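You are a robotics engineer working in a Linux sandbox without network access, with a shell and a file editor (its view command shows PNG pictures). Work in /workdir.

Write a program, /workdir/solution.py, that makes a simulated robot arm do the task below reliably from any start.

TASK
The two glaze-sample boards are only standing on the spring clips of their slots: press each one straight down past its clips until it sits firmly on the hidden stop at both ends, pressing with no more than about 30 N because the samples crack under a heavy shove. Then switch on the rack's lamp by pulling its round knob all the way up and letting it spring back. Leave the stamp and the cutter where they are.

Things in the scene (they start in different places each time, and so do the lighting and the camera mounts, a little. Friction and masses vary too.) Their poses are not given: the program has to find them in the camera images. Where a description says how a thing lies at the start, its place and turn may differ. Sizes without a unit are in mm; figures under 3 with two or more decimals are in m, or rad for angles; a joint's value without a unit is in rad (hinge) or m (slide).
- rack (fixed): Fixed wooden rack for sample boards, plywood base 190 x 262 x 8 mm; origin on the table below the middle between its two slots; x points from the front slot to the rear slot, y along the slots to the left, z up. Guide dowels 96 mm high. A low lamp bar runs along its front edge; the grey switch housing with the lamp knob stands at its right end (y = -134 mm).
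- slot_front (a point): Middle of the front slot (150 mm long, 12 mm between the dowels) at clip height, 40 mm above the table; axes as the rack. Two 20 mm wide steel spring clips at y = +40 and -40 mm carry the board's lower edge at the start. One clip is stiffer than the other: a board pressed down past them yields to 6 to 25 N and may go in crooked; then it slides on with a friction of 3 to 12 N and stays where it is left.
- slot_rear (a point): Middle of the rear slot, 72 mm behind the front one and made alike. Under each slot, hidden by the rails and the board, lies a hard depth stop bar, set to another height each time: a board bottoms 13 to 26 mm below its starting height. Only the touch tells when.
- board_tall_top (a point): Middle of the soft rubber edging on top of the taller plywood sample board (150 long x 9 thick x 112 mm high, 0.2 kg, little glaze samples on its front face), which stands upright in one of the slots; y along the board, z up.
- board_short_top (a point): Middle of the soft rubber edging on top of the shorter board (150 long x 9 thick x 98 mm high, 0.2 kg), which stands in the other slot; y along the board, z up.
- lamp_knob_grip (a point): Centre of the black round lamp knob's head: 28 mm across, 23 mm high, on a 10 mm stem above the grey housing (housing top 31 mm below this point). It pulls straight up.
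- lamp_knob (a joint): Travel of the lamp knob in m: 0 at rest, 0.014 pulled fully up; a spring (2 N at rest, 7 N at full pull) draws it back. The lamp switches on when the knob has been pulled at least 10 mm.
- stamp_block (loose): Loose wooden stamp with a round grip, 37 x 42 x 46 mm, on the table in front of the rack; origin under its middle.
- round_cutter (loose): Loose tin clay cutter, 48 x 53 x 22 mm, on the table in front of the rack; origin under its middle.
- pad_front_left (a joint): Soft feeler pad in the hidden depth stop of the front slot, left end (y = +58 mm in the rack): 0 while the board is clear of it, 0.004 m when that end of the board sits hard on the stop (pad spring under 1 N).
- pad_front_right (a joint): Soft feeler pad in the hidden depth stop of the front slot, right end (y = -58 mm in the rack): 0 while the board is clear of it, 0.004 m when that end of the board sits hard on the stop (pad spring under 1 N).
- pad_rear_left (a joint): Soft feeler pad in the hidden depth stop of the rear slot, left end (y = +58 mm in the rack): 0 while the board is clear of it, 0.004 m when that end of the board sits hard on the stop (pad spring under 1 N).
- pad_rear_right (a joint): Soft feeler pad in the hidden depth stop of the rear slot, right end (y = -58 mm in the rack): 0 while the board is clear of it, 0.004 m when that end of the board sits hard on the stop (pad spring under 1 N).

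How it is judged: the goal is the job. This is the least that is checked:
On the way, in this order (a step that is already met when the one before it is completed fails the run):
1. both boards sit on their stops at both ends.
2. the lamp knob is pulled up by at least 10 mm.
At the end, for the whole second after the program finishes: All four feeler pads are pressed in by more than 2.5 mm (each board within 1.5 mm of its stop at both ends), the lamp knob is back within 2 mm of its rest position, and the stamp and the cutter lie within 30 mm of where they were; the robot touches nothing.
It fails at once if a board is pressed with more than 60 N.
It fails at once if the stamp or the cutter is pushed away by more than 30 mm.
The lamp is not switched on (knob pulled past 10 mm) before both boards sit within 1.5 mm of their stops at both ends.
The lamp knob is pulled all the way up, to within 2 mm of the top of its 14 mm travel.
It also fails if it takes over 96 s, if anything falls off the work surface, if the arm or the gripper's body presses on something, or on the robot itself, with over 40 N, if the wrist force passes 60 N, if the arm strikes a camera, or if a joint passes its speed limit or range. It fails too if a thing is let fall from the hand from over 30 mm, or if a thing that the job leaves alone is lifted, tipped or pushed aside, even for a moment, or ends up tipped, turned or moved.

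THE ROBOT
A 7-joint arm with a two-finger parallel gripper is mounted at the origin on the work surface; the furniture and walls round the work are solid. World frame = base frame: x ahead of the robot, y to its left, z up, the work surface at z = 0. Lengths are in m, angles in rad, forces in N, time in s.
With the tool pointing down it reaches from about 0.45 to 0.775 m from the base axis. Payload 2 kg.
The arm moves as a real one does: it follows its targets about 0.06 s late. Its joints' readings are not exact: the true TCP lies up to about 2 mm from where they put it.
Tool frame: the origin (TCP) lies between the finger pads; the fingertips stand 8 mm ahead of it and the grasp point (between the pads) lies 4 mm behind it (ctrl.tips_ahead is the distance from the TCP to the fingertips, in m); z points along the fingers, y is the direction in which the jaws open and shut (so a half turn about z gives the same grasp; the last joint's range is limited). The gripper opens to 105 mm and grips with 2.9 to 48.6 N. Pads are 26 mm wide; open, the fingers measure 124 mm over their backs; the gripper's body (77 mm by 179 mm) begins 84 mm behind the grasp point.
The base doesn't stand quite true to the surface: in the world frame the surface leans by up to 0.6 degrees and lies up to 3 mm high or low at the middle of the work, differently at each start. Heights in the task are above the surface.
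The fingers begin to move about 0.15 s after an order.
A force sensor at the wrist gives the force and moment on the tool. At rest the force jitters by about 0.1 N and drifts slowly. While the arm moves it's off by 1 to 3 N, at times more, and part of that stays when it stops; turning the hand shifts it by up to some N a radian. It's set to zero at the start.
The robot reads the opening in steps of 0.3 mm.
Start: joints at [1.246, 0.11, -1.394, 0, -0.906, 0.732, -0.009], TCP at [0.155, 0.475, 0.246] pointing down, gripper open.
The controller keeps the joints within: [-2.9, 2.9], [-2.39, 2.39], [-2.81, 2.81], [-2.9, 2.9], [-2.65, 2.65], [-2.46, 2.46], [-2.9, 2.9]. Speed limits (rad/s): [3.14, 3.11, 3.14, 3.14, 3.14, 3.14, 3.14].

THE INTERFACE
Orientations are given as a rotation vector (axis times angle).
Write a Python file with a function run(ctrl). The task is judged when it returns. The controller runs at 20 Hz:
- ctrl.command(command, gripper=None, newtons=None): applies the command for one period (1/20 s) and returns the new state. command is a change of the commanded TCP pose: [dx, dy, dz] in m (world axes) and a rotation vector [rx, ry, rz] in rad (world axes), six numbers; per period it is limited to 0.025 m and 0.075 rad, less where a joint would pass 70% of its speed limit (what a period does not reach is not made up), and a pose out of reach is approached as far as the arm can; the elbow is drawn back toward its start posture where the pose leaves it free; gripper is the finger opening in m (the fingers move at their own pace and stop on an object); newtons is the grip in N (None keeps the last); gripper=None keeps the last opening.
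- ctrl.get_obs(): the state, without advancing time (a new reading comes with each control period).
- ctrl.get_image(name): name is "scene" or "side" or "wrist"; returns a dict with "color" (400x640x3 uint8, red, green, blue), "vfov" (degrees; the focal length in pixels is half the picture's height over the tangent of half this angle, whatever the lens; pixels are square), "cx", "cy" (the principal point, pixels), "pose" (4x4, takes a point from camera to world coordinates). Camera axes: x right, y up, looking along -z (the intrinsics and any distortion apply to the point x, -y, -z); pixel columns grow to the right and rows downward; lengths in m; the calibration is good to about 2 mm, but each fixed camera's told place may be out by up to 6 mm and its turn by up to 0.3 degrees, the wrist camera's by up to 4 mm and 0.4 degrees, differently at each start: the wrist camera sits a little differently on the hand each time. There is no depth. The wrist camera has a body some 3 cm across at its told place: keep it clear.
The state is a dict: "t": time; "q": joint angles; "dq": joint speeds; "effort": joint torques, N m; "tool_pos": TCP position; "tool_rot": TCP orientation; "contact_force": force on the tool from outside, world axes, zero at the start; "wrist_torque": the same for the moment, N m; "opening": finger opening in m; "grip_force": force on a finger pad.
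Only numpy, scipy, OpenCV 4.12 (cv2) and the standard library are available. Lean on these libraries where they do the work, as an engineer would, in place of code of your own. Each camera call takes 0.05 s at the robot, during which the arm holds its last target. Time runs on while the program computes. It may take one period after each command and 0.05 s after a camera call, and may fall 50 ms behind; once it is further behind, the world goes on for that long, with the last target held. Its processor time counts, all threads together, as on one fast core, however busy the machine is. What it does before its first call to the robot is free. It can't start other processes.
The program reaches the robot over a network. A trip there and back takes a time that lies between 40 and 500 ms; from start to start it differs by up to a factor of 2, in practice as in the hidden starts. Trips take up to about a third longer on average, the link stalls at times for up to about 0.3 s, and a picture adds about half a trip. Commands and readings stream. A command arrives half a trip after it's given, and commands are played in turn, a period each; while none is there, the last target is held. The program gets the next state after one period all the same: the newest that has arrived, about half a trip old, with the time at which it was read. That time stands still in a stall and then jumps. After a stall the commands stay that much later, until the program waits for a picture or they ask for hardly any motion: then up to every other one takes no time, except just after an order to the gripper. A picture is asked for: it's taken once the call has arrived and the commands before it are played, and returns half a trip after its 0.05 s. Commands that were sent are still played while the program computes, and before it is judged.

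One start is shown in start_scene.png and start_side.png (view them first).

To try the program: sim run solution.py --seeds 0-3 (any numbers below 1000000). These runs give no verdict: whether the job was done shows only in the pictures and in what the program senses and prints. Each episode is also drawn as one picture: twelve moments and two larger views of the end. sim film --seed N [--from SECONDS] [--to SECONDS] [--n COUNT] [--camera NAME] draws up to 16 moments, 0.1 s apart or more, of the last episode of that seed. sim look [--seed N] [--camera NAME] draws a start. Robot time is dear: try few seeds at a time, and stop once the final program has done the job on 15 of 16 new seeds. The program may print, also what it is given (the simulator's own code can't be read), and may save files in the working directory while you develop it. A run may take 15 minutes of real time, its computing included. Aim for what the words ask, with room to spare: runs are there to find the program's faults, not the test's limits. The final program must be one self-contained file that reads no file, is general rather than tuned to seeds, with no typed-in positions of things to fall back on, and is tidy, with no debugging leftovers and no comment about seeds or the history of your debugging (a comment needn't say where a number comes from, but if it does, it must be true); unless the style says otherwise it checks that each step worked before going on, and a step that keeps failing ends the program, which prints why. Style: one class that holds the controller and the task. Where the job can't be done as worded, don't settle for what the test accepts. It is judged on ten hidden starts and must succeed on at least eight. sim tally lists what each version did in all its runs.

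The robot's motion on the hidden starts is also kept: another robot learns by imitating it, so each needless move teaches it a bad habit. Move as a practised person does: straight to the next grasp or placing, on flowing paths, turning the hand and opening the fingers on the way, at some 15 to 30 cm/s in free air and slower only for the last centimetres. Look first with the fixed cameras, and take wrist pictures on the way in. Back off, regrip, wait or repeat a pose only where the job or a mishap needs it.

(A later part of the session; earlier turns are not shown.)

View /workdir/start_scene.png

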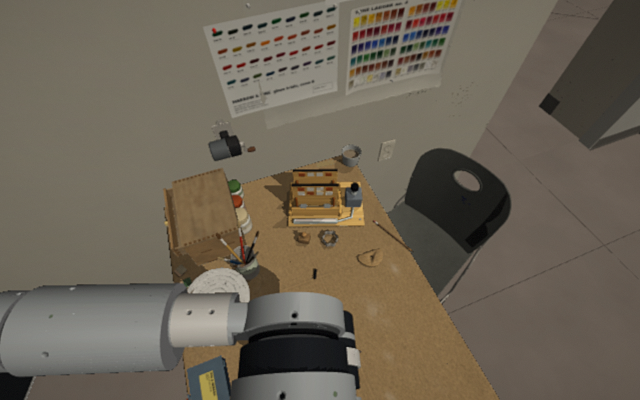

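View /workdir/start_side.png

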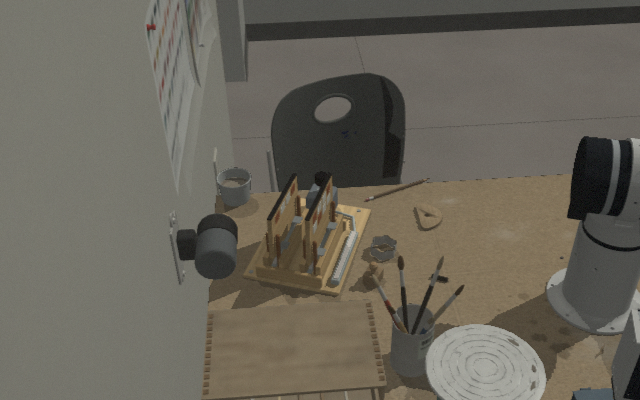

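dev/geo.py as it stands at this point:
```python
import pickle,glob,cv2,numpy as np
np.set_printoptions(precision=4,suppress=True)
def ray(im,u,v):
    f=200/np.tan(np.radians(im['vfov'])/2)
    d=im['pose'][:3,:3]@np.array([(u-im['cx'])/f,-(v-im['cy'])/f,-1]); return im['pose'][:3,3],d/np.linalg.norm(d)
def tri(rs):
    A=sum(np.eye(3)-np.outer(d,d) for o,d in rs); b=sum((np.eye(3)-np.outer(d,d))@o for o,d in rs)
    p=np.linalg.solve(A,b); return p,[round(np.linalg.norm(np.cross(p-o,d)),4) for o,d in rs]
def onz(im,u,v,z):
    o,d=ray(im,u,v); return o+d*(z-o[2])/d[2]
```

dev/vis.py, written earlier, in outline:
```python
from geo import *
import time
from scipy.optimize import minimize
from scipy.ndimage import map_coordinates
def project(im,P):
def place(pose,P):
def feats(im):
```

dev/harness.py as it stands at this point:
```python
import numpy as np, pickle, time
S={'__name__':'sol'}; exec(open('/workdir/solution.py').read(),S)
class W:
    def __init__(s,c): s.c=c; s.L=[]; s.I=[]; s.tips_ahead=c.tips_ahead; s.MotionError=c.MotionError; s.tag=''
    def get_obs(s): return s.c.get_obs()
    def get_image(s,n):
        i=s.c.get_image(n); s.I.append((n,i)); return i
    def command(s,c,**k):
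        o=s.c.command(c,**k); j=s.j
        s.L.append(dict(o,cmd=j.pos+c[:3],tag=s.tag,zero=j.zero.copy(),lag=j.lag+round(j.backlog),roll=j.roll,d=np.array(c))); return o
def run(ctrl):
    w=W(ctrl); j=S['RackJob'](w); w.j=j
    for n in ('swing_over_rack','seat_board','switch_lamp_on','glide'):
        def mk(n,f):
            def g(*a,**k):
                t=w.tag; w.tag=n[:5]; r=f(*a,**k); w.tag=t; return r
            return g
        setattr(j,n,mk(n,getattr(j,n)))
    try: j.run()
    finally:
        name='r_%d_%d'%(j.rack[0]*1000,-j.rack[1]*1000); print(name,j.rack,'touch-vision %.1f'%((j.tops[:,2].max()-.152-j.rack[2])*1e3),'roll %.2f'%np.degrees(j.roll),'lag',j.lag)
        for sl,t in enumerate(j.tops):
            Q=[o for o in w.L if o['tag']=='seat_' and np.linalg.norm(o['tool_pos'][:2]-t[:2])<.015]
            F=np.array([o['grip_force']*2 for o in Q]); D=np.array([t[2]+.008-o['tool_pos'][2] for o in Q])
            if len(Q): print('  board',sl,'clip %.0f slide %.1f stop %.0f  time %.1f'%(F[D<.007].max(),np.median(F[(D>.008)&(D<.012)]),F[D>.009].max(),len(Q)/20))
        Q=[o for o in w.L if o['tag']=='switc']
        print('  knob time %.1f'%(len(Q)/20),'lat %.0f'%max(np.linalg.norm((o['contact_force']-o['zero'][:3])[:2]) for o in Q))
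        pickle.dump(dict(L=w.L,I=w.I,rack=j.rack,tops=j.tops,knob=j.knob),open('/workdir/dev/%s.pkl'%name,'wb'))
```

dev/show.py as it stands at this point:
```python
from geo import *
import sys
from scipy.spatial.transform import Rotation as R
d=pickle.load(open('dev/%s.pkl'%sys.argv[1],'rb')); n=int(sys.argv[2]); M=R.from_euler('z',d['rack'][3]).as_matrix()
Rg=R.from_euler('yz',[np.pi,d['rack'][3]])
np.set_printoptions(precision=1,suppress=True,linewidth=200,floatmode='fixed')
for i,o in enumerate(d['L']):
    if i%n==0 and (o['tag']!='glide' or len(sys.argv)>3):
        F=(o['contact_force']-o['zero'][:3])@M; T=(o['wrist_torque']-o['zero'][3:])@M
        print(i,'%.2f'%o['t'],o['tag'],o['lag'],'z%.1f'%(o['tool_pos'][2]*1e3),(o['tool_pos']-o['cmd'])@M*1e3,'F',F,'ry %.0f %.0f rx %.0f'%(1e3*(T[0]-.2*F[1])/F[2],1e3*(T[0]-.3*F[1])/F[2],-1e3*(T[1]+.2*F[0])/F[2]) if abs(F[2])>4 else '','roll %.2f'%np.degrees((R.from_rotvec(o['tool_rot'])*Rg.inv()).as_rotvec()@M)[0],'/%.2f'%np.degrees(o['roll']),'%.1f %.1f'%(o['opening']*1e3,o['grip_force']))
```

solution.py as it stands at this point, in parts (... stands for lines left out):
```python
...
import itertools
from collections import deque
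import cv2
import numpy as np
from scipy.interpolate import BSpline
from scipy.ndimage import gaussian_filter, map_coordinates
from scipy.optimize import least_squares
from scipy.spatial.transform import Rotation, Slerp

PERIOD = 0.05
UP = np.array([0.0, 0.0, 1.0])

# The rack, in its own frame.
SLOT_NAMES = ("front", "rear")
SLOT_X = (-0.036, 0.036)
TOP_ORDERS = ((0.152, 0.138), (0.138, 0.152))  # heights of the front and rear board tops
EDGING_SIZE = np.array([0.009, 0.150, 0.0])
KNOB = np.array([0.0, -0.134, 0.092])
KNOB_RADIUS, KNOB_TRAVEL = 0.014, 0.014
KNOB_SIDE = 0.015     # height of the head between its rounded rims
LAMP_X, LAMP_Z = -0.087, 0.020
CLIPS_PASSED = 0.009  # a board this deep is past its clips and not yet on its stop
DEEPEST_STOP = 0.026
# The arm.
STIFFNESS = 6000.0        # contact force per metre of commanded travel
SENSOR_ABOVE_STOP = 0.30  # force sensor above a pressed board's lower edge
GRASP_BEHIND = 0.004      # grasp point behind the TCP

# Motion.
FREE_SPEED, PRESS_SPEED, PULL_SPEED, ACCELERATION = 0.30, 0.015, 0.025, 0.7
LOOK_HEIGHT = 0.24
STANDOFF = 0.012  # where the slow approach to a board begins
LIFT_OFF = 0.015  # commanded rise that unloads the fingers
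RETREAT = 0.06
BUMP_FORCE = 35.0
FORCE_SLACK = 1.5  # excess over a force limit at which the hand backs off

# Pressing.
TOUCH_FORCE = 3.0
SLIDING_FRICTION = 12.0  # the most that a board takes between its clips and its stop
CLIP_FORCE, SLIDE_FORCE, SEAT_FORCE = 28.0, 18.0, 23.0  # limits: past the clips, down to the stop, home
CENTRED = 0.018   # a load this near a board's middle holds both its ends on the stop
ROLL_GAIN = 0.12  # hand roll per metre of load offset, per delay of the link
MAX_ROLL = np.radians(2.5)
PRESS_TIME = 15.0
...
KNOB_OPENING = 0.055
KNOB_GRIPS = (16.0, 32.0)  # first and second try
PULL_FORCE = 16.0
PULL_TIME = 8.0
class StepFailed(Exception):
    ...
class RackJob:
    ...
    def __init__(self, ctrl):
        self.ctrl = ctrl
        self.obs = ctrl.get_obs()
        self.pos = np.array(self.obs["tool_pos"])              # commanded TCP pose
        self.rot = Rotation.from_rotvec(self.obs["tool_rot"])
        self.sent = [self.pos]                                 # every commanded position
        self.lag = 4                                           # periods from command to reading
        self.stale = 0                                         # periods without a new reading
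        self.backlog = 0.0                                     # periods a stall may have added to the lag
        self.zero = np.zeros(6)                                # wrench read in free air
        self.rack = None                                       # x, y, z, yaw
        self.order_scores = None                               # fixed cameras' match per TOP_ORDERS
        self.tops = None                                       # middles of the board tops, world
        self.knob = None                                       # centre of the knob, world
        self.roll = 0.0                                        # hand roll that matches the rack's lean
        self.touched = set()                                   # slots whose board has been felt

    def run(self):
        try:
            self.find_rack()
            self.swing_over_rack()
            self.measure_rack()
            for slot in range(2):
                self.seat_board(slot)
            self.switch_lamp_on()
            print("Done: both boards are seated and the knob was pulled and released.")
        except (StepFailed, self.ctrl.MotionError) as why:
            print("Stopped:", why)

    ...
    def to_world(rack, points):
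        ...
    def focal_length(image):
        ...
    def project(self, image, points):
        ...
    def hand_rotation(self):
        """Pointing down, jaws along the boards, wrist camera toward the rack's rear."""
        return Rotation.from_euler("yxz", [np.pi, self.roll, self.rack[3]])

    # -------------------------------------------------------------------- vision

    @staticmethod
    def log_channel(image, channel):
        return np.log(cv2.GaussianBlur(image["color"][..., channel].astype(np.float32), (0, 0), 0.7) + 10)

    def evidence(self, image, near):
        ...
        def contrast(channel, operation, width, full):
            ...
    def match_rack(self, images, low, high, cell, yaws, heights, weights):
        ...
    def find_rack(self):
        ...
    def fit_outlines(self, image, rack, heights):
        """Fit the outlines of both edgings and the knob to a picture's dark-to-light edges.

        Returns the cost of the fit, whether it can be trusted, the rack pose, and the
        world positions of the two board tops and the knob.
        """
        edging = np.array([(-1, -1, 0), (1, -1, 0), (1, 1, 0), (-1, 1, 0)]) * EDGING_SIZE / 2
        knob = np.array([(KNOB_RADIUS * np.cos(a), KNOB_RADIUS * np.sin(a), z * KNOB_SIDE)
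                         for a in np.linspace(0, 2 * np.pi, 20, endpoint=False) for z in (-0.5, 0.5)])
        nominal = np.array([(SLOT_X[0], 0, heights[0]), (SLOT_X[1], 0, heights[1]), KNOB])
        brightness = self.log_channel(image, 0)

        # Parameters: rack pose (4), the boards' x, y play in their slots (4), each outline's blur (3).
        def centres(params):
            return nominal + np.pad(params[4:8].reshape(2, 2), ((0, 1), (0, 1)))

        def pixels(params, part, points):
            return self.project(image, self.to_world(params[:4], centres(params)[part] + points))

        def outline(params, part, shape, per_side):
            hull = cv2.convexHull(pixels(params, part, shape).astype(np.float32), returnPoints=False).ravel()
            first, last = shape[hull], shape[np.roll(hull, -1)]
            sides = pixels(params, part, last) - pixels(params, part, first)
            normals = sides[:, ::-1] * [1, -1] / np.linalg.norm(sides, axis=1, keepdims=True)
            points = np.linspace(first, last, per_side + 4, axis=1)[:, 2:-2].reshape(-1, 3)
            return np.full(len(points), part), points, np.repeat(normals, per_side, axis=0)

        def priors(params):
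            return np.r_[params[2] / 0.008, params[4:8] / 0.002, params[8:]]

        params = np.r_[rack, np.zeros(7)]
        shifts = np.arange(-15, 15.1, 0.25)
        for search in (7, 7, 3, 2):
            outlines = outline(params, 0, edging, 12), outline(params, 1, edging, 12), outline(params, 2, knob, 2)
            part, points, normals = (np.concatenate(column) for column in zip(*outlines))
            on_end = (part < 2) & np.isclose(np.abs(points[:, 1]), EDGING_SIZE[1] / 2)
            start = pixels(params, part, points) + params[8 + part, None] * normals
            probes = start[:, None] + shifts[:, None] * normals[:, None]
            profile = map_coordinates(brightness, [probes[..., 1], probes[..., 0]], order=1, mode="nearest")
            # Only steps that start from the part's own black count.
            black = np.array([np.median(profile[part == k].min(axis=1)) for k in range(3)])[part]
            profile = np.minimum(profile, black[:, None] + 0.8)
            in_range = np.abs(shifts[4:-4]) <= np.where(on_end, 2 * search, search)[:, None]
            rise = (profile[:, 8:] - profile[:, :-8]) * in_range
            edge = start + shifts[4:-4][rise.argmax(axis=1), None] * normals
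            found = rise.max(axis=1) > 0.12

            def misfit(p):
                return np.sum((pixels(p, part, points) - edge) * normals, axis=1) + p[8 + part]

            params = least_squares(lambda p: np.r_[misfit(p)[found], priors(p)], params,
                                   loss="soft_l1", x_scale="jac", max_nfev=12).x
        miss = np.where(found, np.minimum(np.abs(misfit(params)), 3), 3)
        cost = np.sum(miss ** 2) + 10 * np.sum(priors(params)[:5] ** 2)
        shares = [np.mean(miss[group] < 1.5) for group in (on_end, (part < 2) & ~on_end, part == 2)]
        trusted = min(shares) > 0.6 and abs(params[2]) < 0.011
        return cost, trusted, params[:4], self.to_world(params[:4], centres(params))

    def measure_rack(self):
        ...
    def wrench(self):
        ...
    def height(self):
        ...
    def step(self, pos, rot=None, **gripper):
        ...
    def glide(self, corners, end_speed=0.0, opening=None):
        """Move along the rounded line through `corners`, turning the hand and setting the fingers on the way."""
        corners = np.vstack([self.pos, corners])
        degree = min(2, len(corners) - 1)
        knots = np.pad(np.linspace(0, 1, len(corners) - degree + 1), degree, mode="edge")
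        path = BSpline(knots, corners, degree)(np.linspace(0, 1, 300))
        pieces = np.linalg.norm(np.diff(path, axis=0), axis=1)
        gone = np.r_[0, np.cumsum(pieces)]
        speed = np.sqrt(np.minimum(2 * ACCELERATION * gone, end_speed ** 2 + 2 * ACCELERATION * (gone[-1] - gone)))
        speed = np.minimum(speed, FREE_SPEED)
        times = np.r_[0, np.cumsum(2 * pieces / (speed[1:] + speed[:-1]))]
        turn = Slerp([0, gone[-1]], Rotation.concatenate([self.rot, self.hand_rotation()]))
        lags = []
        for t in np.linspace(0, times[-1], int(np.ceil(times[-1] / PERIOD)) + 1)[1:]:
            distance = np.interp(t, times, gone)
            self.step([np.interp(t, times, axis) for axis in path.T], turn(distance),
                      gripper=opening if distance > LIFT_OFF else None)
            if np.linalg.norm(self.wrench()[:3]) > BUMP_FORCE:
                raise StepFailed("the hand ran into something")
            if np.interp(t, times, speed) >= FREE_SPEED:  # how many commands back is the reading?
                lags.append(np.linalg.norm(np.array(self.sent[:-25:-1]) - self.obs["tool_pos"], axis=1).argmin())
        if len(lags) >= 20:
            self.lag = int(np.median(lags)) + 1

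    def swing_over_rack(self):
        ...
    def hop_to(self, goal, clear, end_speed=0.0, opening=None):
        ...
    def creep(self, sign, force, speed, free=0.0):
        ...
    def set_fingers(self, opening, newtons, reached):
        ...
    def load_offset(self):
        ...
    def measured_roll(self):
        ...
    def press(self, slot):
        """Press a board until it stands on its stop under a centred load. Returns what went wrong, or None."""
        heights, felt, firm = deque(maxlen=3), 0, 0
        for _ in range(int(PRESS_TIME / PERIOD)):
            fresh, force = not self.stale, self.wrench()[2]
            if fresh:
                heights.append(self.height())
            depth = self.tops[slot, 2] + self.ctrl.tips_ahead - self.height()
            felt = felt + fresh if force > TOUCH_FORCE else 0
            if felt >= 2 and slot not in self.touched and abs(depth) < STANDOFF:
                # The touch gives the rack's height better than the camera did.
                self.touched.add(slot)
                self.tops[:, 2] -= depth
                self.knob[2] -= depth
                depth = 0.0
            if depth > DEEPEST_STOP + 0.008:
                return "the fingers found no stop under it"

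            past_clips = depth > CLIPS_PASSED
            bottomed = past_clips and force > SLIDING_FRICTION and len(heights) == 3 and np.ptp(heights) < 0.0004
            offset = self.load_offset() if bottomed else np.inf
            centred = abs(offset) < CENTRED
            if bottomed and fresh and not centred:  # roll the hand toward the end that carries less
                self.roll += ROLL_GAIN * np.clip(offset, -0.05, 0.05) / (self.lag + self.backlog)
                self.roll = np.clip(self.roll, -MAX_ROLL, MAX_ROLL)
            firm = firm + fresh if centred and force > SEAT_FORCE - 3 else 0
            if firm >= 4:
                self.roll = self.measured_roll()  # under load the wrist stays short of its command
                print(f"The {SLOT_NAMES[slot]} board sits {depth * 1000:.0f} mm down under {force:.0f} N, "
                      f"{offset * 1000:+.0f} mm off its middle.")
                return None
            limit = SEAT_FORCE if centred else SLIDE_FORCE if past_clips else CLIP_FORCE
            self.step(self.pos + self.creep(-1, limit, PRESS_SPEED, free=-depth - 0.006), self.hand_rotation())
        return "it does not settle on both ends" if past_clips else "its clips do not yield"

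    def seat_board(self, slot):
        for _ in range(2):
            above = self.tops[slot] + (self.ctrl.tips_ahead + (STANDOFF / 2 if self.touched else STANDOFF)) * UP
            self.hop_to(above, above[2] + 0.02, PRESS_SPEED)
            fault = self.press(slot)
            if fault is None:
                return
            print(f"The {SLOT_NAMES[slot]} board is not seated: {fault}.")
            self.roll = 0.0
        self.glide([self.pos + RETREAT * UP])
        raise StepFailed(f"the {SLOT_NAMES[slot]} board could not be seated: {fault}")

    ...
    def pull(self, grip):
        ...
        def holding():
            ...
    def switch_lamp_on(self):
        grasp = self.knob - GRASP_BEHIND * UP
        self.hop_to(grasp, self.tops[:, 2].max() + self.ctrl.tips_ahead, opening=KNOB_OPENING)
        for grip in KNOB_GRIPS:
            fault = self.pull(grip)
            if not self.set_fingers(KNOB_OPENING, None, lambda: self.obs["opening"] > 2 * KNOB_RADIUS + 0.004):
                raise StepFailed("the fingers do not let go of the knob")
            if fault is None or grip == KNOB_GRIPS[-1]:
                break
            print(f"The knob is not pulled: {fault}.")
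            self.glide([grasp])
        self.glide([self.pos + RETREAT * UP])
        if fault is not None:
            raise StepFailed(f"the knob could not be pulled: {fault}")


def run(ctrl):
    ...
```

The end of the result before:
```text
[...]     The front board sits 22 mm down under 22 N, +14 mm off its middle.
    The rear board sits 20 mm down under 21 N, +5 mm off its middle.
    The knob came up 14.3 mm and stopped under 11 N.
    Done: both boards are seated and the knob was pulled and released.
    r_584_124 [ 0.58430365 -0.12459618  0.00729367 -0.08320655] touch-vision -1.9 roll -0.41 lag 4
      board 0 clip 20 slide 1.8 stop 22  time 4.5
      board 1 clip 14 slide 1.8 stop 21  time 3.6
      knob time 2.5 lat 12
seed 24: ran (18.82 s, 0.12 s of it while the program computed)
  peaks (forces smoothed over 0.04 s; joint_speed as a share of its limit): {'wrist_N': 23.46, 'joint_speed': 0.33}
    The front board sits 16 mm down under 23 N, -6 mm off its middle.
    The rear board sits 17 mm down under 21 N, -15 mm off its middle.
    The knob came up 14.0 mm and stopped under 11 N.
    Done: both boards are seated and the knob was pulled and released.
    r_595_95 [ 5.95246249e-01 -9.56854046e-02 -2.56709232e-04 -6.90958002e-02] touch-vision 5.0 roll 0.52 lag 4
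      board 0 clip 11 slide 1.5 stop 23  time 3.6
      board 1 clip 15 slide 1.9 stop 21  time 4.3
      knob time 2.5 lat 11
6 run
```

```bash
cd /workdir; sim film --seed 24 --camera side --from 10 --to 13 --n 4; sim film --seed 24 --camera wrist --from 3 --to 13 --n 6; cat > dev/v10.py <<'E'
from geo import *
D=[pickle.load(open(f,'rb')) for f in sorted(glob.glob('dev/p0_*.pkl'))]+[dict(pickle.load(open(f,'rb'))['I'][:3]) for f in sorted(glob.glob('dev/r_*.pkl'))]
# photo-consistency of the wall posters over candidate wall planes
import sys; sys.path.insert(0,'dev'); from vis import project
for d in D[::3]:
    Y,Z=np.meshgrid(np.arange(-.3,-.02,.003),np.arange(.33,.52,.003)); r=[]
    xs=np.arange(.69,.76,.002)
    for x in xs:
        P=np.dstack([np.full_like(Y,x),Y,Z]); a=[cv2.remap(d[n]['color'],project(d[n],P).astype(np.float32),None,1).astype(np.float32) for n in('scene','side')]
        a=[cv2.GaussianBlur(i,(0,0),2)-cv2.GaussianBlur(i,(0,0),10) for i in a]
        r.append(cv2.matchTemplate(a[0],a[1][6:-6,6:-6],cv2.TM_CCOEFF_NORMED).max())
    print(xs[np.argmax(r)].round(3),max(r),end=' | ')
d=pickle.load(open('dev/r_595_95.pkl','rb')); I=dict(d['I'][:3])
cv2.imwrite('dev/a.png',np.vstack([cv2.resize(I['wrist']['color'],None,fx=2,fy=2),np.hstack([cv2.resize(I['scene']['color'][100:220,180:340],(640,480),interpolation=2),cv2.resize(I['side']['color'][170:290,140:300],(640,480),interpolation=2)])])[...,::-1])
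E
python3 dev/v10.py; ls -t pics | head -3
```

View /workdir/dev/a.png

```text
picture: /workdir/pics/part_2_24.png
picture: /workdir/pics/part_3_24.png
0.714 0.78966534 | 0.718 0.73345 | 0.72 0.7909632 | 0.724 0.38980588 | 0.718 0.73975086 | 0.71 0.782554 | 0.716 0.7046943 | 0.718 0.6180444 | 0.722 0.6538824 | 0.722 0.6769769 | 0.724 0.6082017 | 0.712 0.8658455 | part_3_24.png
part_2_24.png
film_42_24.png
```

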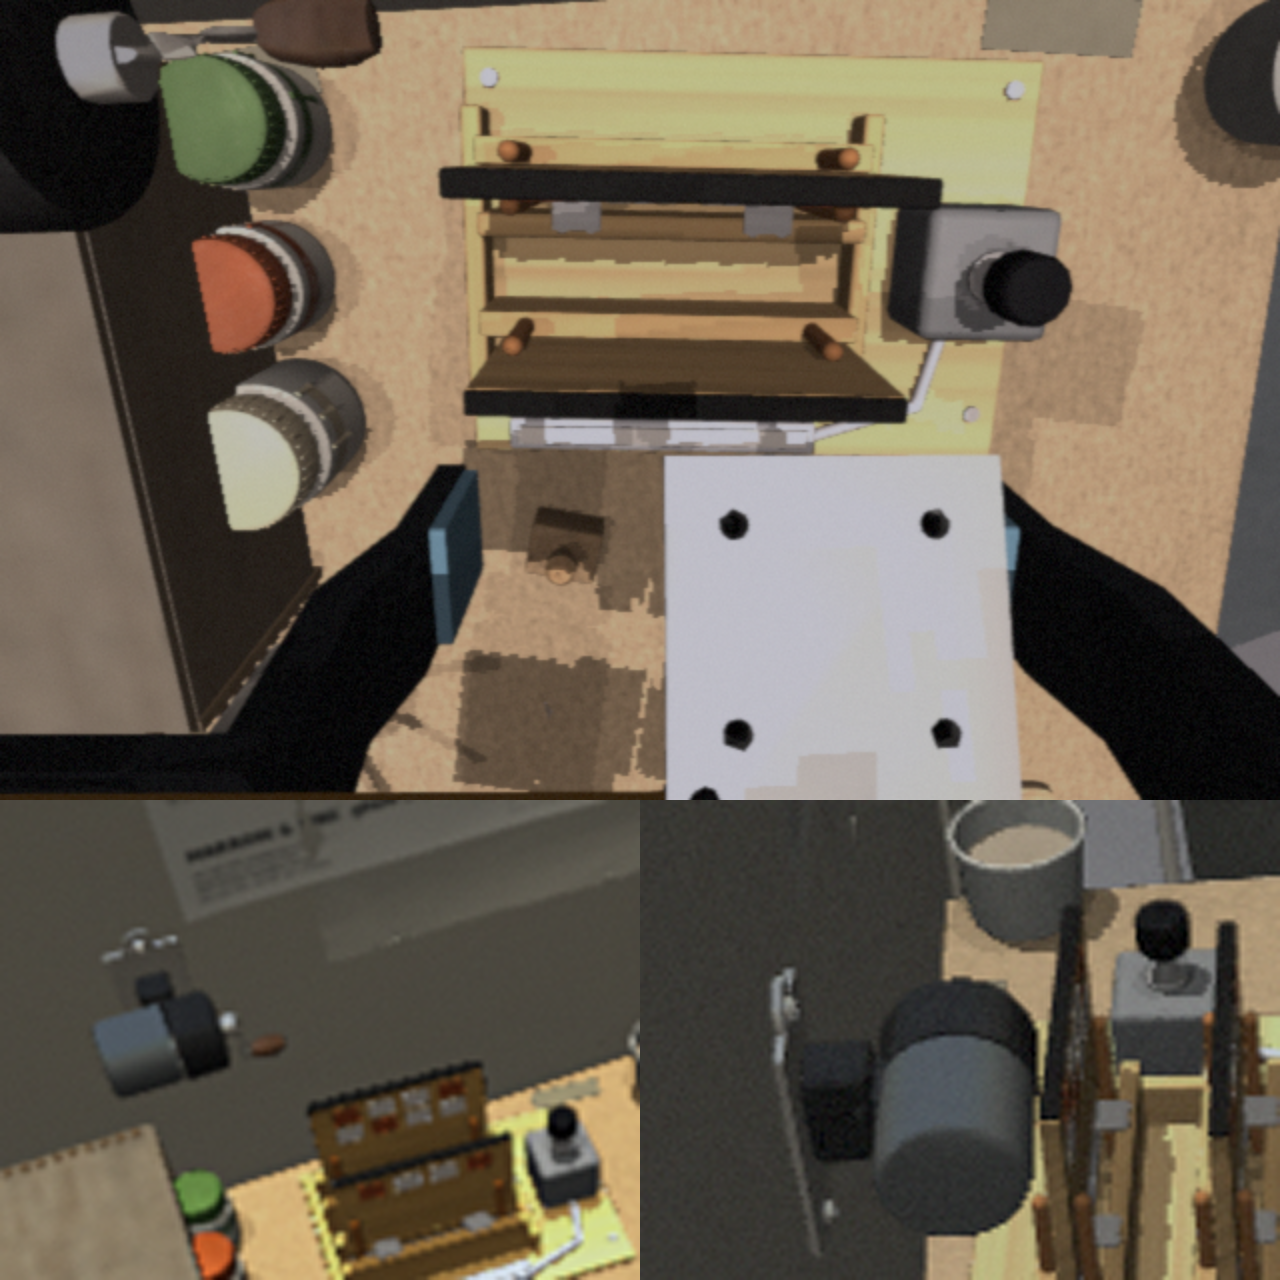

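```bash
cd /workdir; python3 - <<'E'
s=open('solution.py').read()
s=s.replace('''        """Pointing down, jaws along the boards, wrist camera toward the rack's rear."""
        return Rotation.from_euler("yxz", [np.pi, self.roll, self.rack[3]])
''','''        """Pointing down, jaws along the boards, wrist camera toward the rack's rear."""
        return Rotation.from_euler("yxz", [np.pi - self.lean, self.roll, self.rack[3]])

    def finger_direction(self):
        return self.hand_rotation().apply([0.0, 0.0, 1.0])

    def touch_position(self, slot):
        """Where the TCP is when the fingertips meet a board that still stands on its clips."""
        return self.tops[slot] - self.ctrl.tips_ahead * self.finger_direction()
''')
s=s.replace('''        self.touched = set()''','''        self.lean = 0.0                                        # hand pitch toward the rack's front
        self.touched = set()''').replace("hand roll that matches the rack's lean","hand roll that matches the rack's tilt")
s=s.replace('''            for slot in range(2):
                self.seat_board(slot)
''','''            self.seat_board(FRONT)
            self.lean = LEAN
            self.seat_board(REAR)
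''')
s=s.replace('SLOT_NAMES = (','FRONT, REAR = 0, 1\nSLOT_NAMES = (').replace("SLOT_X[0]","SLOT_X[FRONT]").replace("SLOT_X[1]","SLOT_X[REAR]").replace("heights[0]","heights[FRONT]").replace("heights[1]","heights[REAR]")
s=s.replace("LOOK_HEIGHT = 0.24\n","LOOK_HEIGHT = 0.24\nLEAN = np.radians(15)  # behind the front slot, keeps the wrist camera over the rack and off the wall\n")
s=s.replace('''        turn = Slerp([0, gone[-1]], Rot''','''        turn = Slerp([0, 1], Rot''')
s=s.replace("turn(distance),","turn(np.sin(np.pi / 2 * distance / gone[-1]) ** 2),")
s=s.replace('''        heights, felt, firm = deque(maxlen=3), 0, 0
''','''        heights, free_air, felt, firm = deque(maxlen=3), deque(maxlen=7), 0, 0
''')
s=s.replace('''            depth = self.tops[slot, 2] + self.ctrl.tips_ahead - self.height()
            felt = felt + fresh if force > TOUCH_FORCE else 0
''','''            depth = self.touch_position(slot)[2] - self.height()
            felt = felt + fresh if force > TOUCH_FORCE else 0
            if fresh and not felt:
                free_air.append(self.wrench())
''')
s=s.replace('''                depth = 0.0
''','''                depth = 0.0
                if len(free_air) >= 3:
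                    self.zero += np.median(free_air, axis=0)
''')
s=s.replace("above = self.tops[slot] + (self.ctrl.tips_ahead + (STANDOFF / 2 if self.touched else STANDOFF)) * UP","above = self.touch_position(slot) + (STANDOFF * 0.6 if self.touched else STANDOFF) * UP")
s=s.replace("grasp = self.knob - GRASP_BEHIND * UP","grasp = self.knob + GRASP_BEHIND * self.finger_direction()")
s=s.replace("self.hop_to(grasp, self.tops[:, 2].max() + self.ctrl.tips_ahead, opening","self.hop_to(grasp, self.tops[:, 2].max() + self.ctrl.tips_ahead + 0.005, opening")
open('solution.py','w').write(s)
h=open('dev/harness.py').read()
h=h.replace("        pickle.dump","""        from scipy.spatial.transform import Rotation as R
        P=np.array([o['tool_pos'] for o in w.L]); RR=R.from_rotvec([o['tool_rot'] for o in w.L])
        G=[np.linalg.norm(o['contact_force']-o['zero'][:3]) for o in w.L if o['tag']=='glide' and o['grip_force']==0]
        print('  cam max x %.3f'%(P+RR.apply([-.0802,.0178,-.1703]))[:,0].max(),'free-air F %.1f'%max(G))
        pickle.dump""")
open('dev/harness.py','w').write(h)
E
sim run dev/harness.py --seeds 24,22,25,26,27,28 | grep -v -e drawn -e printed; python3 dev/show.py r_595_95 2 all | sed -n '68,170p'
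```

```text
seed 24: ran (18.05 s, 0.17 s of it while the program computed)
  peaks (forces smoothed over 0.04 s; joint_speed as a share of its limit): {'wrist_N': 27.56, 'joint_speed': 0.19}
    The front board sits 16 mm down under 23 N, -9 mm off its middle.
    The rear board sits 17 mm down under 21 N, -4 mm off its middle.
    The knob came up 14.1 mm and stopped under 11 N.
    Done: both boards are seated and the knob was pulled and released.
    r_595_95 [ 5.95240124e-01 -9.57173492e-02 -2.22470687e-04 -6.87658635e-02] touch-vision 7.0 roll 0.49 lag 4
      board 0 clip 12 slide 1.5 stop 23  time 3.5
      board 1 clip 28 slide 2.0 stop 21  time 3.8
      knob time 2.4 lat 27
      cam max x 0.665 free-air F 5.6
seed 22: ran (18.45 s, 0.17 s of it while the program computed)
  peaks (forces smoothed over 0.04 s; joint_speed as a share of its limit): {'wrist_N': 30.3, 'joint_speed': 0.2}
    The front board sits 16 mm down under 23 N, -0 mm off its middle.
    The rear board sits 19 mm down under 23 N, -10 mm off its middle.
    The knob came up 14.3 mm and stopped under 15 N.
    Done: both boards are seated and the knob was pulled and released.
    r_489_133 [ 0.48913779 -0.1337734  -0.00352729  0.19881314] touch-vision 5.0 roll -0.34 lag 4
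      board 0 clip 16 slide 1.5 stop 29  time 5.4
      board 1 clip 12 slide 1.4 stop 24  time 3.0
      knob time 1.8 lat 10
      cam max x 0.553 free-air F 4.2
seed 25: ran (18.86 s, 0.13 s of it while the program computed)
  peaks (forces smoothed over 0.04 s; joint_speed as a share of its limit): {'wrist_N': 28.56, 'joint_speed': 0.21}
    The front board sits 15 mm down under 22 N, -4 mm off its middle.
    The rear board sits 17 mm down under 21 N, -0 mm off its middle.
    The knob came up 14.2 mm and stopped under 13 N.
    Done: both boards are seated and the knob was pulled and released.
    r_551_123 [ 0.55106428 -0.12360508  0.0006452  -0.32241795] touch-vision 1.7 roll -0.23 lag 4
      board 0 clip 13 slide 2.6 stop 22  time 3.0
      board 1 clip 29 slide 2.1 stop 21  time 5.2
      knob time 2.5 lat 23
      cam max x 0.623 free-air F 4.4
seed 26: ran (19.57 s, 0.12 s of it while the program computed)
  peaks (forces smoothed over 0.04 s; joint_speed as a share of its limit): {'wrist_N': 28.37, 'joint_speed': 0.19}
    The front board sits 18 mm down under 21 N, +9 mm off its middle.
    The rear board sits 20 mm down under 23 N, +4 mm off its middle.
    The knob came up 14.2 mm and stopped under 13 N.
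    Done: both boards are seated and the knob was pulled and released.
    r_558_159 [ 0.55847388 -0.15956552 -0.00302146  0.19157626] touch-vision 2.9 roll -0.37 lag 5
      board 0 clip 15 slide 1.7 stop 27  time 4.0
      board 1 clip 11 slide 1.5 stop 23  time 4.3
      knob time 2.7 lat 9
      cam max x 0.622 free-air F 3.8
seed 27: ran (19.47 s, 0.11 s of it while the program computed)
  peaks (forces smoothed over 0.04 s; joint_speed as a share of its limit): {'wrist_N': 23.73, 'joint_speed': 0.22}
    The front board sits 24 mm down under 23 N, -17 mm off its middle.
    The rear board sits 20 mm down under 22 N, -2 mm off its middle.
    The knob came up 14.3 mm and stopped under 14 N.
    Done: both boards are seated and the knob was pulled and released.
    r_493_157 [ 0.49305572 -0.15757813  0.00068336 -0.50954888] touch-vision 5.5 roll 0.63 lag 4
      board 0 clip 14 slide 1.6 stop 23  time 5.1
      board 1 clip 22 slide 1.8 stop 23  time 3.9
      knob time 2.2 lat 9
      cam max x 0.564 free-air F 6.6
seed 28: ran (17.7 s, 0.1 s of it while the program computed)
  peaks (forces smoothed over 0.04 s; joint_speed as a share of its limit): {'wrist_N': 26.24, 'joint_speed': 0.19}
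    The front board sits 16 mm down under 22 N, -3 mm off its middle.
    The rear board sits 21 mm down under 21 N, -4 mm off its middle.
    The knob came up 14.2 mm and stopped under 15 N.
    Done: both boards are seated and the knob was pulled and released.
    r_597_112 [ 0.59741492 -0.11285309  0.0016637   0.0047165 ] touch-vision 6.3 roll -0.13 lag 4
      board 0 clip 14 slide 1.9 stop 22  time 2.6
      board 1 clip 26 slide 2.1 stop 22  time 4.2
      knob time 2.5 lat 15
      cam max x 0.667 free-air F 3.7
6 run
134 7.39 seat_ 6 z134.8 [1.5 0.1 3.1] F [-1.0 -4.7 18.1] ry 13 38 rx -7 roll 0.31 /0.91 105.2 9.1
136 7.48 seat_ 6 z134.8 [1.5 0.0 3.1] F [-0.9 -4.5 17.6] ry 4 30 rx -8 roll 0.38 /0.98 105.2 8.9
138 7.59 seat_ 6 z134.8 [ 1.5 -0.0  3.1] F [-1.2 -3.9 17.7] ry -13 9 rx -6 roll 0.45 /1.04 105.2 8.9
140 7.69 seat_ 6 z134.8 [ 1.5 -0.0  3.5] F [-1.3 -3.6 20.4] ry -22 -4 rx -7 roll 0.51 /1.04 105.2 10.3
142 7.79 seat_ 6 z134.8 [ 1.5 -0.1  3.5] F [-1.4 -3.3 22.3] ry -24 -9 rx -6 roll 0.54 /1.04 105.2 11.3
144 7.88 glide 5 z134.8 [ 1.5 -0.1  2.6] F [-1.5 -3.5 23.1] ry -22 -7 rx -6 roll 0.54 /0.54 105.2 11.7
146 7.99 glide 5 z134.7 [ 1.5 -0.1 -4.2] F [-1.5 -3.4 22.9] ry -23 -8 rx -6 roll 0.54 /0.54 105.2 11.6
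148 8.09 glide 5 z134.8 [  1.5  -0.1 -17.8] F [-1.8 -3.5 19.3] ry -24 -6 rx -9 roll 0.54 /0.54 105.2 9.8
150 8.19 glide 5 z136.4 [ -0.9   1.3 -36.6] F [ 0.9 -0.8 -1.3]  roll 0.73 /0.54 105.2 0.0
152 8.28 glide 5 z149.2 [-20.9   2.2 -40.9] F [-1.0 -0.6 -1.7]  roll 0.90 /0.54 105.2 0.0
154 8.39 glide 4 z176.1 [-39.7   1.2 -15.0] F [-2.3 -0.6 -0.1]  roll 0.75 /0.54 105.2 0.0
156 8.49 glide 4 z192.5 [-34.1   0.9   6.8] F [-1.0  1.0  1.7]  roll 0.56 /0.54 105.2 0.0
158 8.59 glide 4 z193.2 [-18.4  -0.0  16.7] F [-0.7  0.7 -0.2]  roll 0.43 /0.54 105.2 0.0
160 8.69 glide 4 z185.3 [-4.7 -0.9 13.6] F [ 0.4  1.0 -0.1]  roll 0.41 /0.54 105.2 0.0
162 8.79 seat_ 4 z174.2 [-0.8 -0.9  4.0] F [ 1.1 -0.2 -1.2]  roll 0.47 /0.54 105.2 0.0
164 8.89 seat_ 4 z169.7 [-1.5 -0.6  1.0] F [-0.1 -0.1 -0.5]  roll 0.52 /0.54 105.2 0.0
166 8.99 seat_ 4 z169.6 [-0.4 -0.6  2.4] F [ 0.0  0.2 -0.1]  roll 0.51 /0.54 105.2 0.0
168 9.09 seat_ 4 z169.0 [ 0.0 -0.6  3.3] F [-0.2  0.1  0.0]  roll 0.51 /0.54 105.2 0.0
170 9.19 seat_ 4 z168.0 [ 0.1 -0.6  3.9] F [ 0.2 -0.1  0.0]  roll 0.51 /0.54 105.2 0.0
172 9.29 seat_ 4 z166.7 [ 0.3 -0.6  4.0] F [-0.5 -0.2  3.4]  roll 0.50 /0.54 105.2 2.1
174 9.39 seat_ 4 z166.5 [ 1.9 -0.7  5.3] F [-1.2  0.8  8.5] ry 10 0 rx 62 roll 0.47 /0.54 105.2 4.1
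176 9.49 seat_ 4 z166.3 [ 3.2 -0.6  5.9] F [-1.9 -0.1 12.9] ry 5 6 rx 54 roll 0.45 /0.54 105.2 6.2
178 9.59 seat_ 4 z166.2 [ 3.5 -0.6  6.4] F [-3.1  0.0 16.1] ry 5 5 rx 51 roll 0.44 /0.54 105.2 8.2
180 9.69 seat_ 4 z166.1 [ 3.9 -0.6  7.0] F [-3.2  0.3 17.4] ry 8 6 rx 49 roll 0.43 /0.54 105.2 8.8
182 9.79 seat_ 4 z166.1 [ 4.5 -0.6  7.6] F [-3.6 -0.3 18.6] ry 4 6 rx 56 roll 0.43 /0.54 105.2 9.4
184 9.89 seat_ 4 z166.0 [ 4.9 -0.6  8.3] F [-3.0  0.4 19.2] ry -1 -3 rx 51 roll 0.43 /0.54 105.2 9.9
186 9.98 seat_ 4 z165.9 [ 5.3 -0.6  8.5] F [-3.7  0.7 22.1] ry -1 -4 rx 49 roll 0.43 /0.54 105.2 11.2
188 10.09 seat_ 4 z165.8 [ 5.6 -0.6  8.4] F [-5.0  0.3 24.9] ry 3 2 rx 50 roll 0.42 /0.54 105.2 12.7
190 10.18 seat_ 4 z165.8 [ 5.6 -0.6  8.7] F [-5.3  0.5 25.4] ry 2 0 rx 51 roll 0.42 /0.54 105.2 13.0
192 10.29 seat_ 4 z165.8 [ 5.6 -0.6  8.8] F [-5.6  0.5 25.2] ry 3 1 rx 51 roll 0.42 /0.54 105.2 12.9
194 10.38 seat_ 4 z165.8 [ 5.7 -0.6  9.0] F [-5.7  0.5 25.4] ry 3 1 rx 51 roll 0.42 /0.54 105.2 12.9
196 10.49 seat_ 4 z165.8 [ 5.7 -0.6  9.2] F [-5.8  0.5 25.6] ry 4 2 rx 51 roll 0.42 /0.54 105.2 13.1
198 10.59 seat_ 4 z165.6 [ 5.6 -0.6  9.0] F [-5.5  0.4 24.4] ry 3 2 rx 52 roll 0.42 /0.54 105.2 12.3
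200 10.69 seat_ 4 z162.0 [ 3.5 -0.4  6.4] F [-2.7 -0.2  4.6] ry -32 -27 rx 37 roll 0.46 /0.54 105.2 2.9
202 10.78 seat_ 4 z158.5 [ 1.7 -0.2  4.4] F [-0.6 -0.8  1.5]  roll 0.50 /0.54 105.2 1.1
204 10.89 seat_ 4 z156.4 [ 1.1 -0.1  3.0] F [ 0.1 -0.5  1.9]  roll 0.51 /0.54 105.2 0.9
206 10.99 seat_ 4 z154.6 [ 0.8 -0.1  2.4] F [0.1 0.4 1.7]  roll 0.52 /0.54 105.2 0.8
208 11.07 seat_ 4 z153.8 [ 0.6 -0.0  3.2] F [-0.2 -0.0  1.5]  roll 0.52 /0.54 105.2 0.8
210 11.19 seat_ 4 z152.7 [ 0.5 -0.0  2.4] F [ 0.4 -0.4  2.8]  roll 0.52 /0.54 105.2 1.2
212 11.29 seat_ 4 z151.3 [-0.0  0.0  2.4] F [ 0.3 -0.7  2.4]  roll 0.53 /0.54 105.2 1.3
214 11.39 seat_ 4 z150.6 [-0.1  0.0  2.5] F [ 0.3 -0.4  2.8]  roll 0.53 /0.54 105.2 1.4
216 11.49 seat_ 4 z149.4 [0.0 0.1 2.3] F [-0.9  0.7  7.7] ry -11 -20 rx 68 roll 0.52 /0.54 105.2 3.7
218 11.59 seat_ 4 z149.5 [0.9 0.2 3.0] F [-0.1 -1.1  6.8] ry -17 -1 rx 51 roll 0.50 /0.54 105.2 3.3
220 11.69 seat_ 4 z149.3 [1.2 0.2 3.2] F [-1.1 -0.8  9.7] ry -10 -2 rx 51 roll 0.50 /0.54 105.2 4.9
222 11.78 seat_ 4 z149.3 [1.3 0.2 3.5] F [-2.4 -0.5 12.5] ry -8 -4 rx 50 roll 0.49 /0.54 105.2 6.5
224 11.89 seat_ 4 z149.2 [1.5 0.1 4.5] F [-2.4 -0.2 13.7] ry -6 -4 rx 44 roll 0.49 /0.54 105.2 7.0
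226 11.99 seat_ 4 z149.2 [1.8 0.1 4.9] F [-3.0  0.4 14.9] ry -4 -7 rx 51 roll 0.48 /0.54 105.2 7.7
228 12.08 seat_ 4 z149.2 [2.2 0.1 5.2] F [-2.9  1.2 16.3] ry -1 -8 rx 50 roll 0.47 /0.54 105.2 8.3
230 12.18 seat_ 4 z149.1 [2.8 0.1 5.5] F [-3.0  0.1 18.3] ry -2 -3 rx 48 roll 0.48 /0.54 105.2 9.4
232 12.29 seat_ 4 z149.1 [3.0 0.1 5.6] F [-4.2  0.6 20.5] ry -6 -9 rx 50 roll 0.48 /0.54 105.2 10.5
234 12.39 seat_ 4 z149.1 [3.0 0.1 5.7] F [-4.4  0.4 20.6] ry -4 -6 rx 50 roll 0.48 /0.54 105.2 10.6
236 12.50 glide 4 z149.1 [3.0 0.1 5.0] F [-4.5  0.4 20.5] ry -3 -5 rx 50 roll 0.48 /0.49 105.2 10.6
238 12.59 glide 4 z149.1 [ 3.1  0.1 -1.6] F [-4.6  0.5 20.4] ry -3 -5 rx 50 roll 0.48 /0.49 105.2 10.5
240 12.69 glide 4 z149.1 [  3.1   0.1 -14.8] F [-4.6  0.5 20.4] ry -2 -5 rx 50 roll 0.48 /0.49 105.2 10.5
242 12.79 glide 4 z149.7 [  3.8  13.2 -26.3] F [ 0.8 -0.5 -0.8]  roll 0.55 /0.49 105.2 0.0
244 12.88 glide 4 z157.6 [  5.4  39.2 -22.3] F [-2.1  1.6 -1.0]  roll 0.66 /0.49 105.2 0.0
246 12.98 glide 4 z173.2 [12.9 55.5 -7.5] F [-0.6  2.1 -0.2]  roll 0.66 /0.49 96.8 0.0
248 13.09 glide 4 z178.9 [13.7 53.5  3.1] F [-0.4 -0.4  1.7]  roll 0.57 /0.49 79.4 0.0
250 13.18 glide 4 z179.6 [13.5 48.2 21.2] F [-0.3  0.4 -0.1]  roll 0.50 /0.49 63.5 0.0
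252 13.29 glide 4 z176.4 [ 8.7 29.6 41.5] F [-2.1 -2.1  2.0]  roll 0.44 /0.49 56.0 0.0
254 13.39 glide 4 z158.0 [ 5.2 12.9 42.5] F [-0.7 -1.5 -0.7]  roll 0.35 /0.49 55.1 0.0
256 13.49 glide 4 z132.2 [ 1.8  5.5 29.8] F [ 0.4 -1.7 -0.1]  roll 0.46 /0.49 55.1 0.0
258 13.59 glide 4 z111.2 [-0.1  3.6 15.1] F [-1.7 -0.7 -1.4]  roll 0.59 /0.49 54.9 0.0
260 13.69 switc 4 z99.4 [-0.3  2.9  4.4] F [-0.5  0.2 -1.8]  roll 0.59 /0.49 54.9 0.0
262 13.79 switc 4 z95.4 [-0.0  2.1  0.4] F [-0.0 -0.3  0.2]  roll 0.55 /0.49 54.9 0.0
264 13.89 switc 4 z95.4 [0.3 1.3 0.5] F [-0.3 -0.4  0.4]  roll 0.51 /0.49 54.9 0.0
266 13.98 switc 4 z95.4 [0.2 0.9 0.5] F [-0.2 -0.5 -0.0]  roll 0.50 /0.49 46.8 0.0
268 14.08 switc 4 z95.6 [ 0.6 -1.4  0.7] F [ -8.8 -25.4  -2.3]  roll 0.29 /0.49 30.7 13.0
270 14.19 switc 4 z95.8 [ 0.3 -3.6 -1.7] F [-2.0 -6.4 -2.8]  roll 0.17 /0.49 27.4 16.0
272 14.29 switc 4 z95.8 [ 0.3 -3.6 -4.2] F [-2.3 -6.1 -2.7]  roll 0.17 /0.49 27.4 16.0
274 14.39 switc 4 z95.8 [ 0.3 -3.6 -6.7] F [-1.2 -6.7 -2.7]  roll 0.17 /0.49 27.4 16.0
276 14.48 switc 4 z95.8 [ 0.2 -3.5 -9.1] F [ 1.3 -8.0 -3.1]  roll 0.18 /0.49 27.4 16.0
278 14.59 switc 4 z97.6 [ 0.2 -3.5 -9.8] F [ 0.6 -9.2 -3.8]  roll 0.19 /0.49 27.4 16.0
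280 14.69 switc 4 z100.0 [ 0.2 -3.5 -9.9] F [ -0.4 -11.3  -4.3] ry -13 -273 rx 56 roll 0.20 /0.49 27.4 16.0
282 14.79 switc 4 z102.4 [  0.3  -3.4 -10.1] F [ -1.4 -13.8  -5.5] ry -14 -268 rx 37 roll 0.21 /0.49 27.4 16.0
284 14.89 switc 4 z104.7 [ 0.3 -3.4 -8.9] F [ -0.8 -15.0  -6.1] ry -6 -253 rx 68 roll 0.23 /0.49 27.4 16.0
286 14.99 switc 4 z106.9 [ 0.2 -3.5 -6.7] F [ -0.7 -14.1  -6.7] ry -12 -222 rx 53 roll 0.25 /0.49 27.4 15.9
288 15.09 switc 4 z107.5 [ 0.2 -3.5 -6.9] F [ -0.4 -13.8  -7.0] ry -6 -204 rx 56 roll 0.25 /0.49 27.4 15.9
290 15.19 switc 4 z107.5 [ 0.2 -3.5 -7.6] F [ -0.5 -13.9  -7.2] ry -6 -201 rx 53 roll 0.25 /0.49 27.4 15.9
292 15.29 switc 4 z108.0 [ 0.2 -3.5 -7.4] F [ -0.3 -14.8  -6.9] ry -12 -228 rx 57 roll 0.26 /0.49 27.4 15.9
294 15.38 switc 4 z108.7 [ 0.2 -3.5 -7.7] F [ -0.8 -15.6  -7.3] ry -17 -229 rx 51 roll 0.26 /0.49 27.4 15.9
296 15.49 switc 4 z109.2 [ 0.2 -3.5 -7.4] F [ -0.6 -15.8  -7.8] ry -5 -207 rx 53 roll 0.26 /0.49 27.4 15.9
298 15.59 switc 4 z109.7 [ 0.2 -3.4 -7.5] F [  0.5 -16.7 -11.7] ry -3 -146 rx 50 roll 0.27 /0.49 27.4 15.9
300 15.69 switc 4 z109.7 [ 0.2 -3.4 -7.5] F [  0.4 -16.7 -11.5] ry -3 -148 rx 49 roll 0.27 /0.49 27.4 15.9
302 15.79 switc 4 z109.7 [ 0.2 -3.4 -7.5] F [  0.4 -16.8 -11.5] ry -5 -151 rx 49 roll 0.27 /0.49 27.4 15.9
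304 15.88 switc 4 z109.7 [ 0.2 -3.4 -7.5] F [  0.4 -16.8 -11.4] ry -3 -151 rx 49 roll 0.27 /0.49 27.4 15.9
306 15.99 switc 4 z109.7 [-0.3 -2.7 -7.6] F [ 1.1 -2.7 -3.3]  roll 0.35 /0.49 30.4 1.2
308 16.08 glide 4 z110.9 [-1.7 -1.9 -7.2] F [-0.5 -0.6  0.0]  roll 0.47 /0.49 43.6 0.0
310 16.18 glide 4 z113.8 [ -1.0  -2.1 -10.9] F [-0.1 -0.4 -0.5]  roll 0.44 /0.49 53.5 0.0
312 16.29 glide 4 z117.7 [ -1.1  -1.9 -20.4] F [-0.0 -0.1 -1.3]  roll 0.47 /0.49 54.9 0.0
314 16.39 glide 4 z126.9 [ -1.3  -1.3 -29.5] F [ 0.4 -0.1 -0.1]  roll 0.56 /0.49 54.9 0.0
316 16.48 glide 4 z142.0 [ -0.6  -0.2 -27.8] F [ 0.1 -1.4  0.3]  roll 0.64 /0.49 54.9 0.0
318 16.59 glide 4 z163.6 [  1.4   0.7 -12.9] F [-0.7 -1.5  1.3]  roll 0.64 /0.49 54.9 0.0
```

```bash
cd /workdir; cat > dev/v11.py <<'E'
from vis import *
from scipy.spatial.transform import Rotation as R
A=[]
for f in sorted(glob.glob('dev/r_*.pkl')):
    d=pickle.load(open(f,'rb')); im=d['I'][2][1]; M=R.from_euler('z',d['rack'][3]).as_matrix()
    Q=[o for o in d['L'] if o['tag']=='switc' and o['grip_force']>12 and o['opening']<.029]
    if not Q: continue
    o=Q[4]; e=(o['tool_pos']-d['knob'])@M*1e3; F=(o['contact_force']-o['zero'][:3])@M
    c=cv2.GaussianBlur(im['color'].astype(np.float32),(0,0),1)
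    m=((c[...,2]-c[...,0])/(c.sum(2)+30)>.05).astype(np.uint8)[215:350,200:270]
    n,l,st,ce=cv2.connectedComponentsWithStats(cv2.morphologyEx(m,cv2.MORPH_OPEN,np.ones((3,3)))); k=1+st[1:,4].argmax()
    tv=(d['tops'][:,2].max()-.152-d['rack'][2])*1e3
    print(f[4:-4],'dy %.1f Fy %.1f tv %.1f'%(e[1],F[1],tv),st[k],ce[k]+[200,215]); A.append([e[1]+F[1]/8,tv,*ce[k],1])
A=np.array(A); print(A.mean(0),A.std(0)); print(np.corrcoef(A[:,:4].T))
for cols in ([2,4],[1,2,4]):
    c=np.linalg.lstsq(A[:,cols],A[:,0],rcond=None)[0]; print(c,(A[:,cols]@c-A[:,0]).std())
E
python3 dev/v11.py
```

```text
r_482_128 dy -0.8 Fy 0.7 tv 0.0 [  18   27   26   89 1674] [230.6577 285.6637]
r_484_159 dy 0.8 Fy 2.2 tv 1.1 [  22   36   25   88 1474] [233.9417 293.2849]
r_484_87 dy 2.4 Fy 10.8 tv 0.1 [  27   30   24   87 1462] [238.3222 287.7743]
r_489_133 dy 1.5 Fy 6.2 tv 5.0 [  24   31   24   85 1447] [235.3677 287.3393]
r_493_157 dy 2.7 Fy 4.1 tv 5.5 [  28   27   25   86 1511] [240.1152 283.0437]
r_503_135 dy 0.1 Fy 0.9 tv 0.4 [  18   26   25   86 1488] [230.2991 282.6519]
r_508_88 dy 0.3 Fy 3.9 tv 0.7 [ 25  49  16  71 640] [231.1359 302.3813]
r_519_176 dy 0.0 Fy 1.5 tv 0.4 [  23   32   24   85 1388] [233.915  289.8069]
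r_524_78 dy -1.9 Fy 1.9 tv 1.6 [  18   30   26   87 1609] [230.5705 287.0851]
r_542_195 dy -0.8 Fy -0.4 tv 4.8 [ 25  52  11  57 477] [229.87   294.7463]
Traceback (most recent call last):
  File "/workdir/dev/v11.py", line 11, in <module>
    n,l,st,ce=cv2.connectedComponentsWithStats(cv2.morphologyEx(m,cv2.MORPH_OPEN,np.ones((3,3)))); k=1+st[1:,4].argmax()
                                                                                                       ~~~~~~~~~~~~~~~^^
ValueError: attempt to get argmax of an empty sequence
```

```bash
cd /workdir; python3 - <<'E'
s=open('dev/v11.py').read()
a=s.index("    c=cv2.Gauss"); b=s.index("    tv=")
s=s[:a]+'''    c=np.log(cv2.GaussianBlur(im['color'].astype(np.float32),(0,0),.7)+10); ch=c[...,2]-c[...,0]
    Rt=im['pose'][:3,:3]@np.array([[0,-.963,-.2694],[-1,0,0],[0,.2694,-.963]]).T; tp=im['pose'][:3,3]-Rt@[-.0802,.0178,-.1703]
    sh=np.arange(-.008,.0081,.0001); X,Y=np.meshgrid(np.linspace(-.006,.006,9),.0526+sh)
    uv=project(im,np.dstack([X,Y,X*0+.007])@Rt.T+tp); pr=map_coordinates(ch,[uv[...,1],uv[...,0]],order=1).mean(1)
    rise=pr[10:]-pr[:-10]; ce={0:[sh[5:-5][rise.argmax()]*1e3,rise.max()]}; k=0; st={0:''}
'''+s[b:].replace("+[200,215]","")
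open('dev/v11.py','w').write(s.replace("st[k],ce[k]","np.round(ce[k],2)"))
E
python3 dev/v11.py
```

```text
r_482_128 dy -0.8 Fy 0.7 tv 0.0 [1.1 0.5]
r_484_159 dy 0.8 Fy 2.2 tv 1.1 [0.1  0.49]
r_484_87 dy 2.4 Fy 10.8 tv 0.1 [-2.    0.41]
r_489_133 dy 1.5 Fy 6.2 tv 5.0 [-0.6   0.52]
r_493_157 dy 2.7 Fy 4.1 tv 5.5 [-3.    0.48]
r_503_135 dy 0.1 Fy 0.9 tv 0.4 [1.2  0.52]
r_508_88 dy 0.3 Fy 3.9 tv 0.7 [-0.6   0.38]
r_519_176 dy 0.0 Fy 1.5 tv 0.4 [-0.    0.43]
r_524_78 dy -1.9 Fy 1.9 tv 1.6 [1.2  0.48]
r_542_195 dy -0.8 Fy -0.4 tv 4.8 [-0.5   0.36]
r_547_89 dy -1.6 Fy 0.3 tv 2.3 [1.9  0.22]
r_551_123 dy -2.9 Fy -7.3 tv 1.7 [3.  0.5]
r_551_128 dy 0.3 Fy 1.4 tv 4.6 [-1.2  0.5]
r_551_138 dy 0.9 Fy 11.1 tv 0.0 [-0.    0.48]
r_558_159 dy -0.1 Fy 1.0 tv 2.9 [1.3  0.49]
r_569_121 dy -1.4 Fy 2.0 tv 0.4 [1.1  0.36]
r_569_124 dy 1.0 Fy 6.0 tv 1.4 [1.1  0.36]
r_584_124 dy 1.2 Fy 11.2 tv -1.9 [0.2  0.51]
r_595_95 dy -3.5 Fy -6.5 tv 7.0 [3.   0.49]
r_597_112 dy -0.8 Fy 0.1 tv 6.3 [1.2  0.48]
[0.1921 2.2206 0.425  0.4466 1.    ] [2.1021 2.4264 1.4679 0.0761 0.    ]
[[ 1.     -0.2888 -0.8189  0.081 ]
 [-0.2888  1.     -0.0135  0.1094]
 [-0.8189 -0.0135  1.     -0.0374]
 [ 0.081   0.1094 -0.0374  1.    ]]
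[-1.1727  0.6905] 1.2063372264198013
[-0.2598 -1.1785  1.2698] 1.0286037243521453
```

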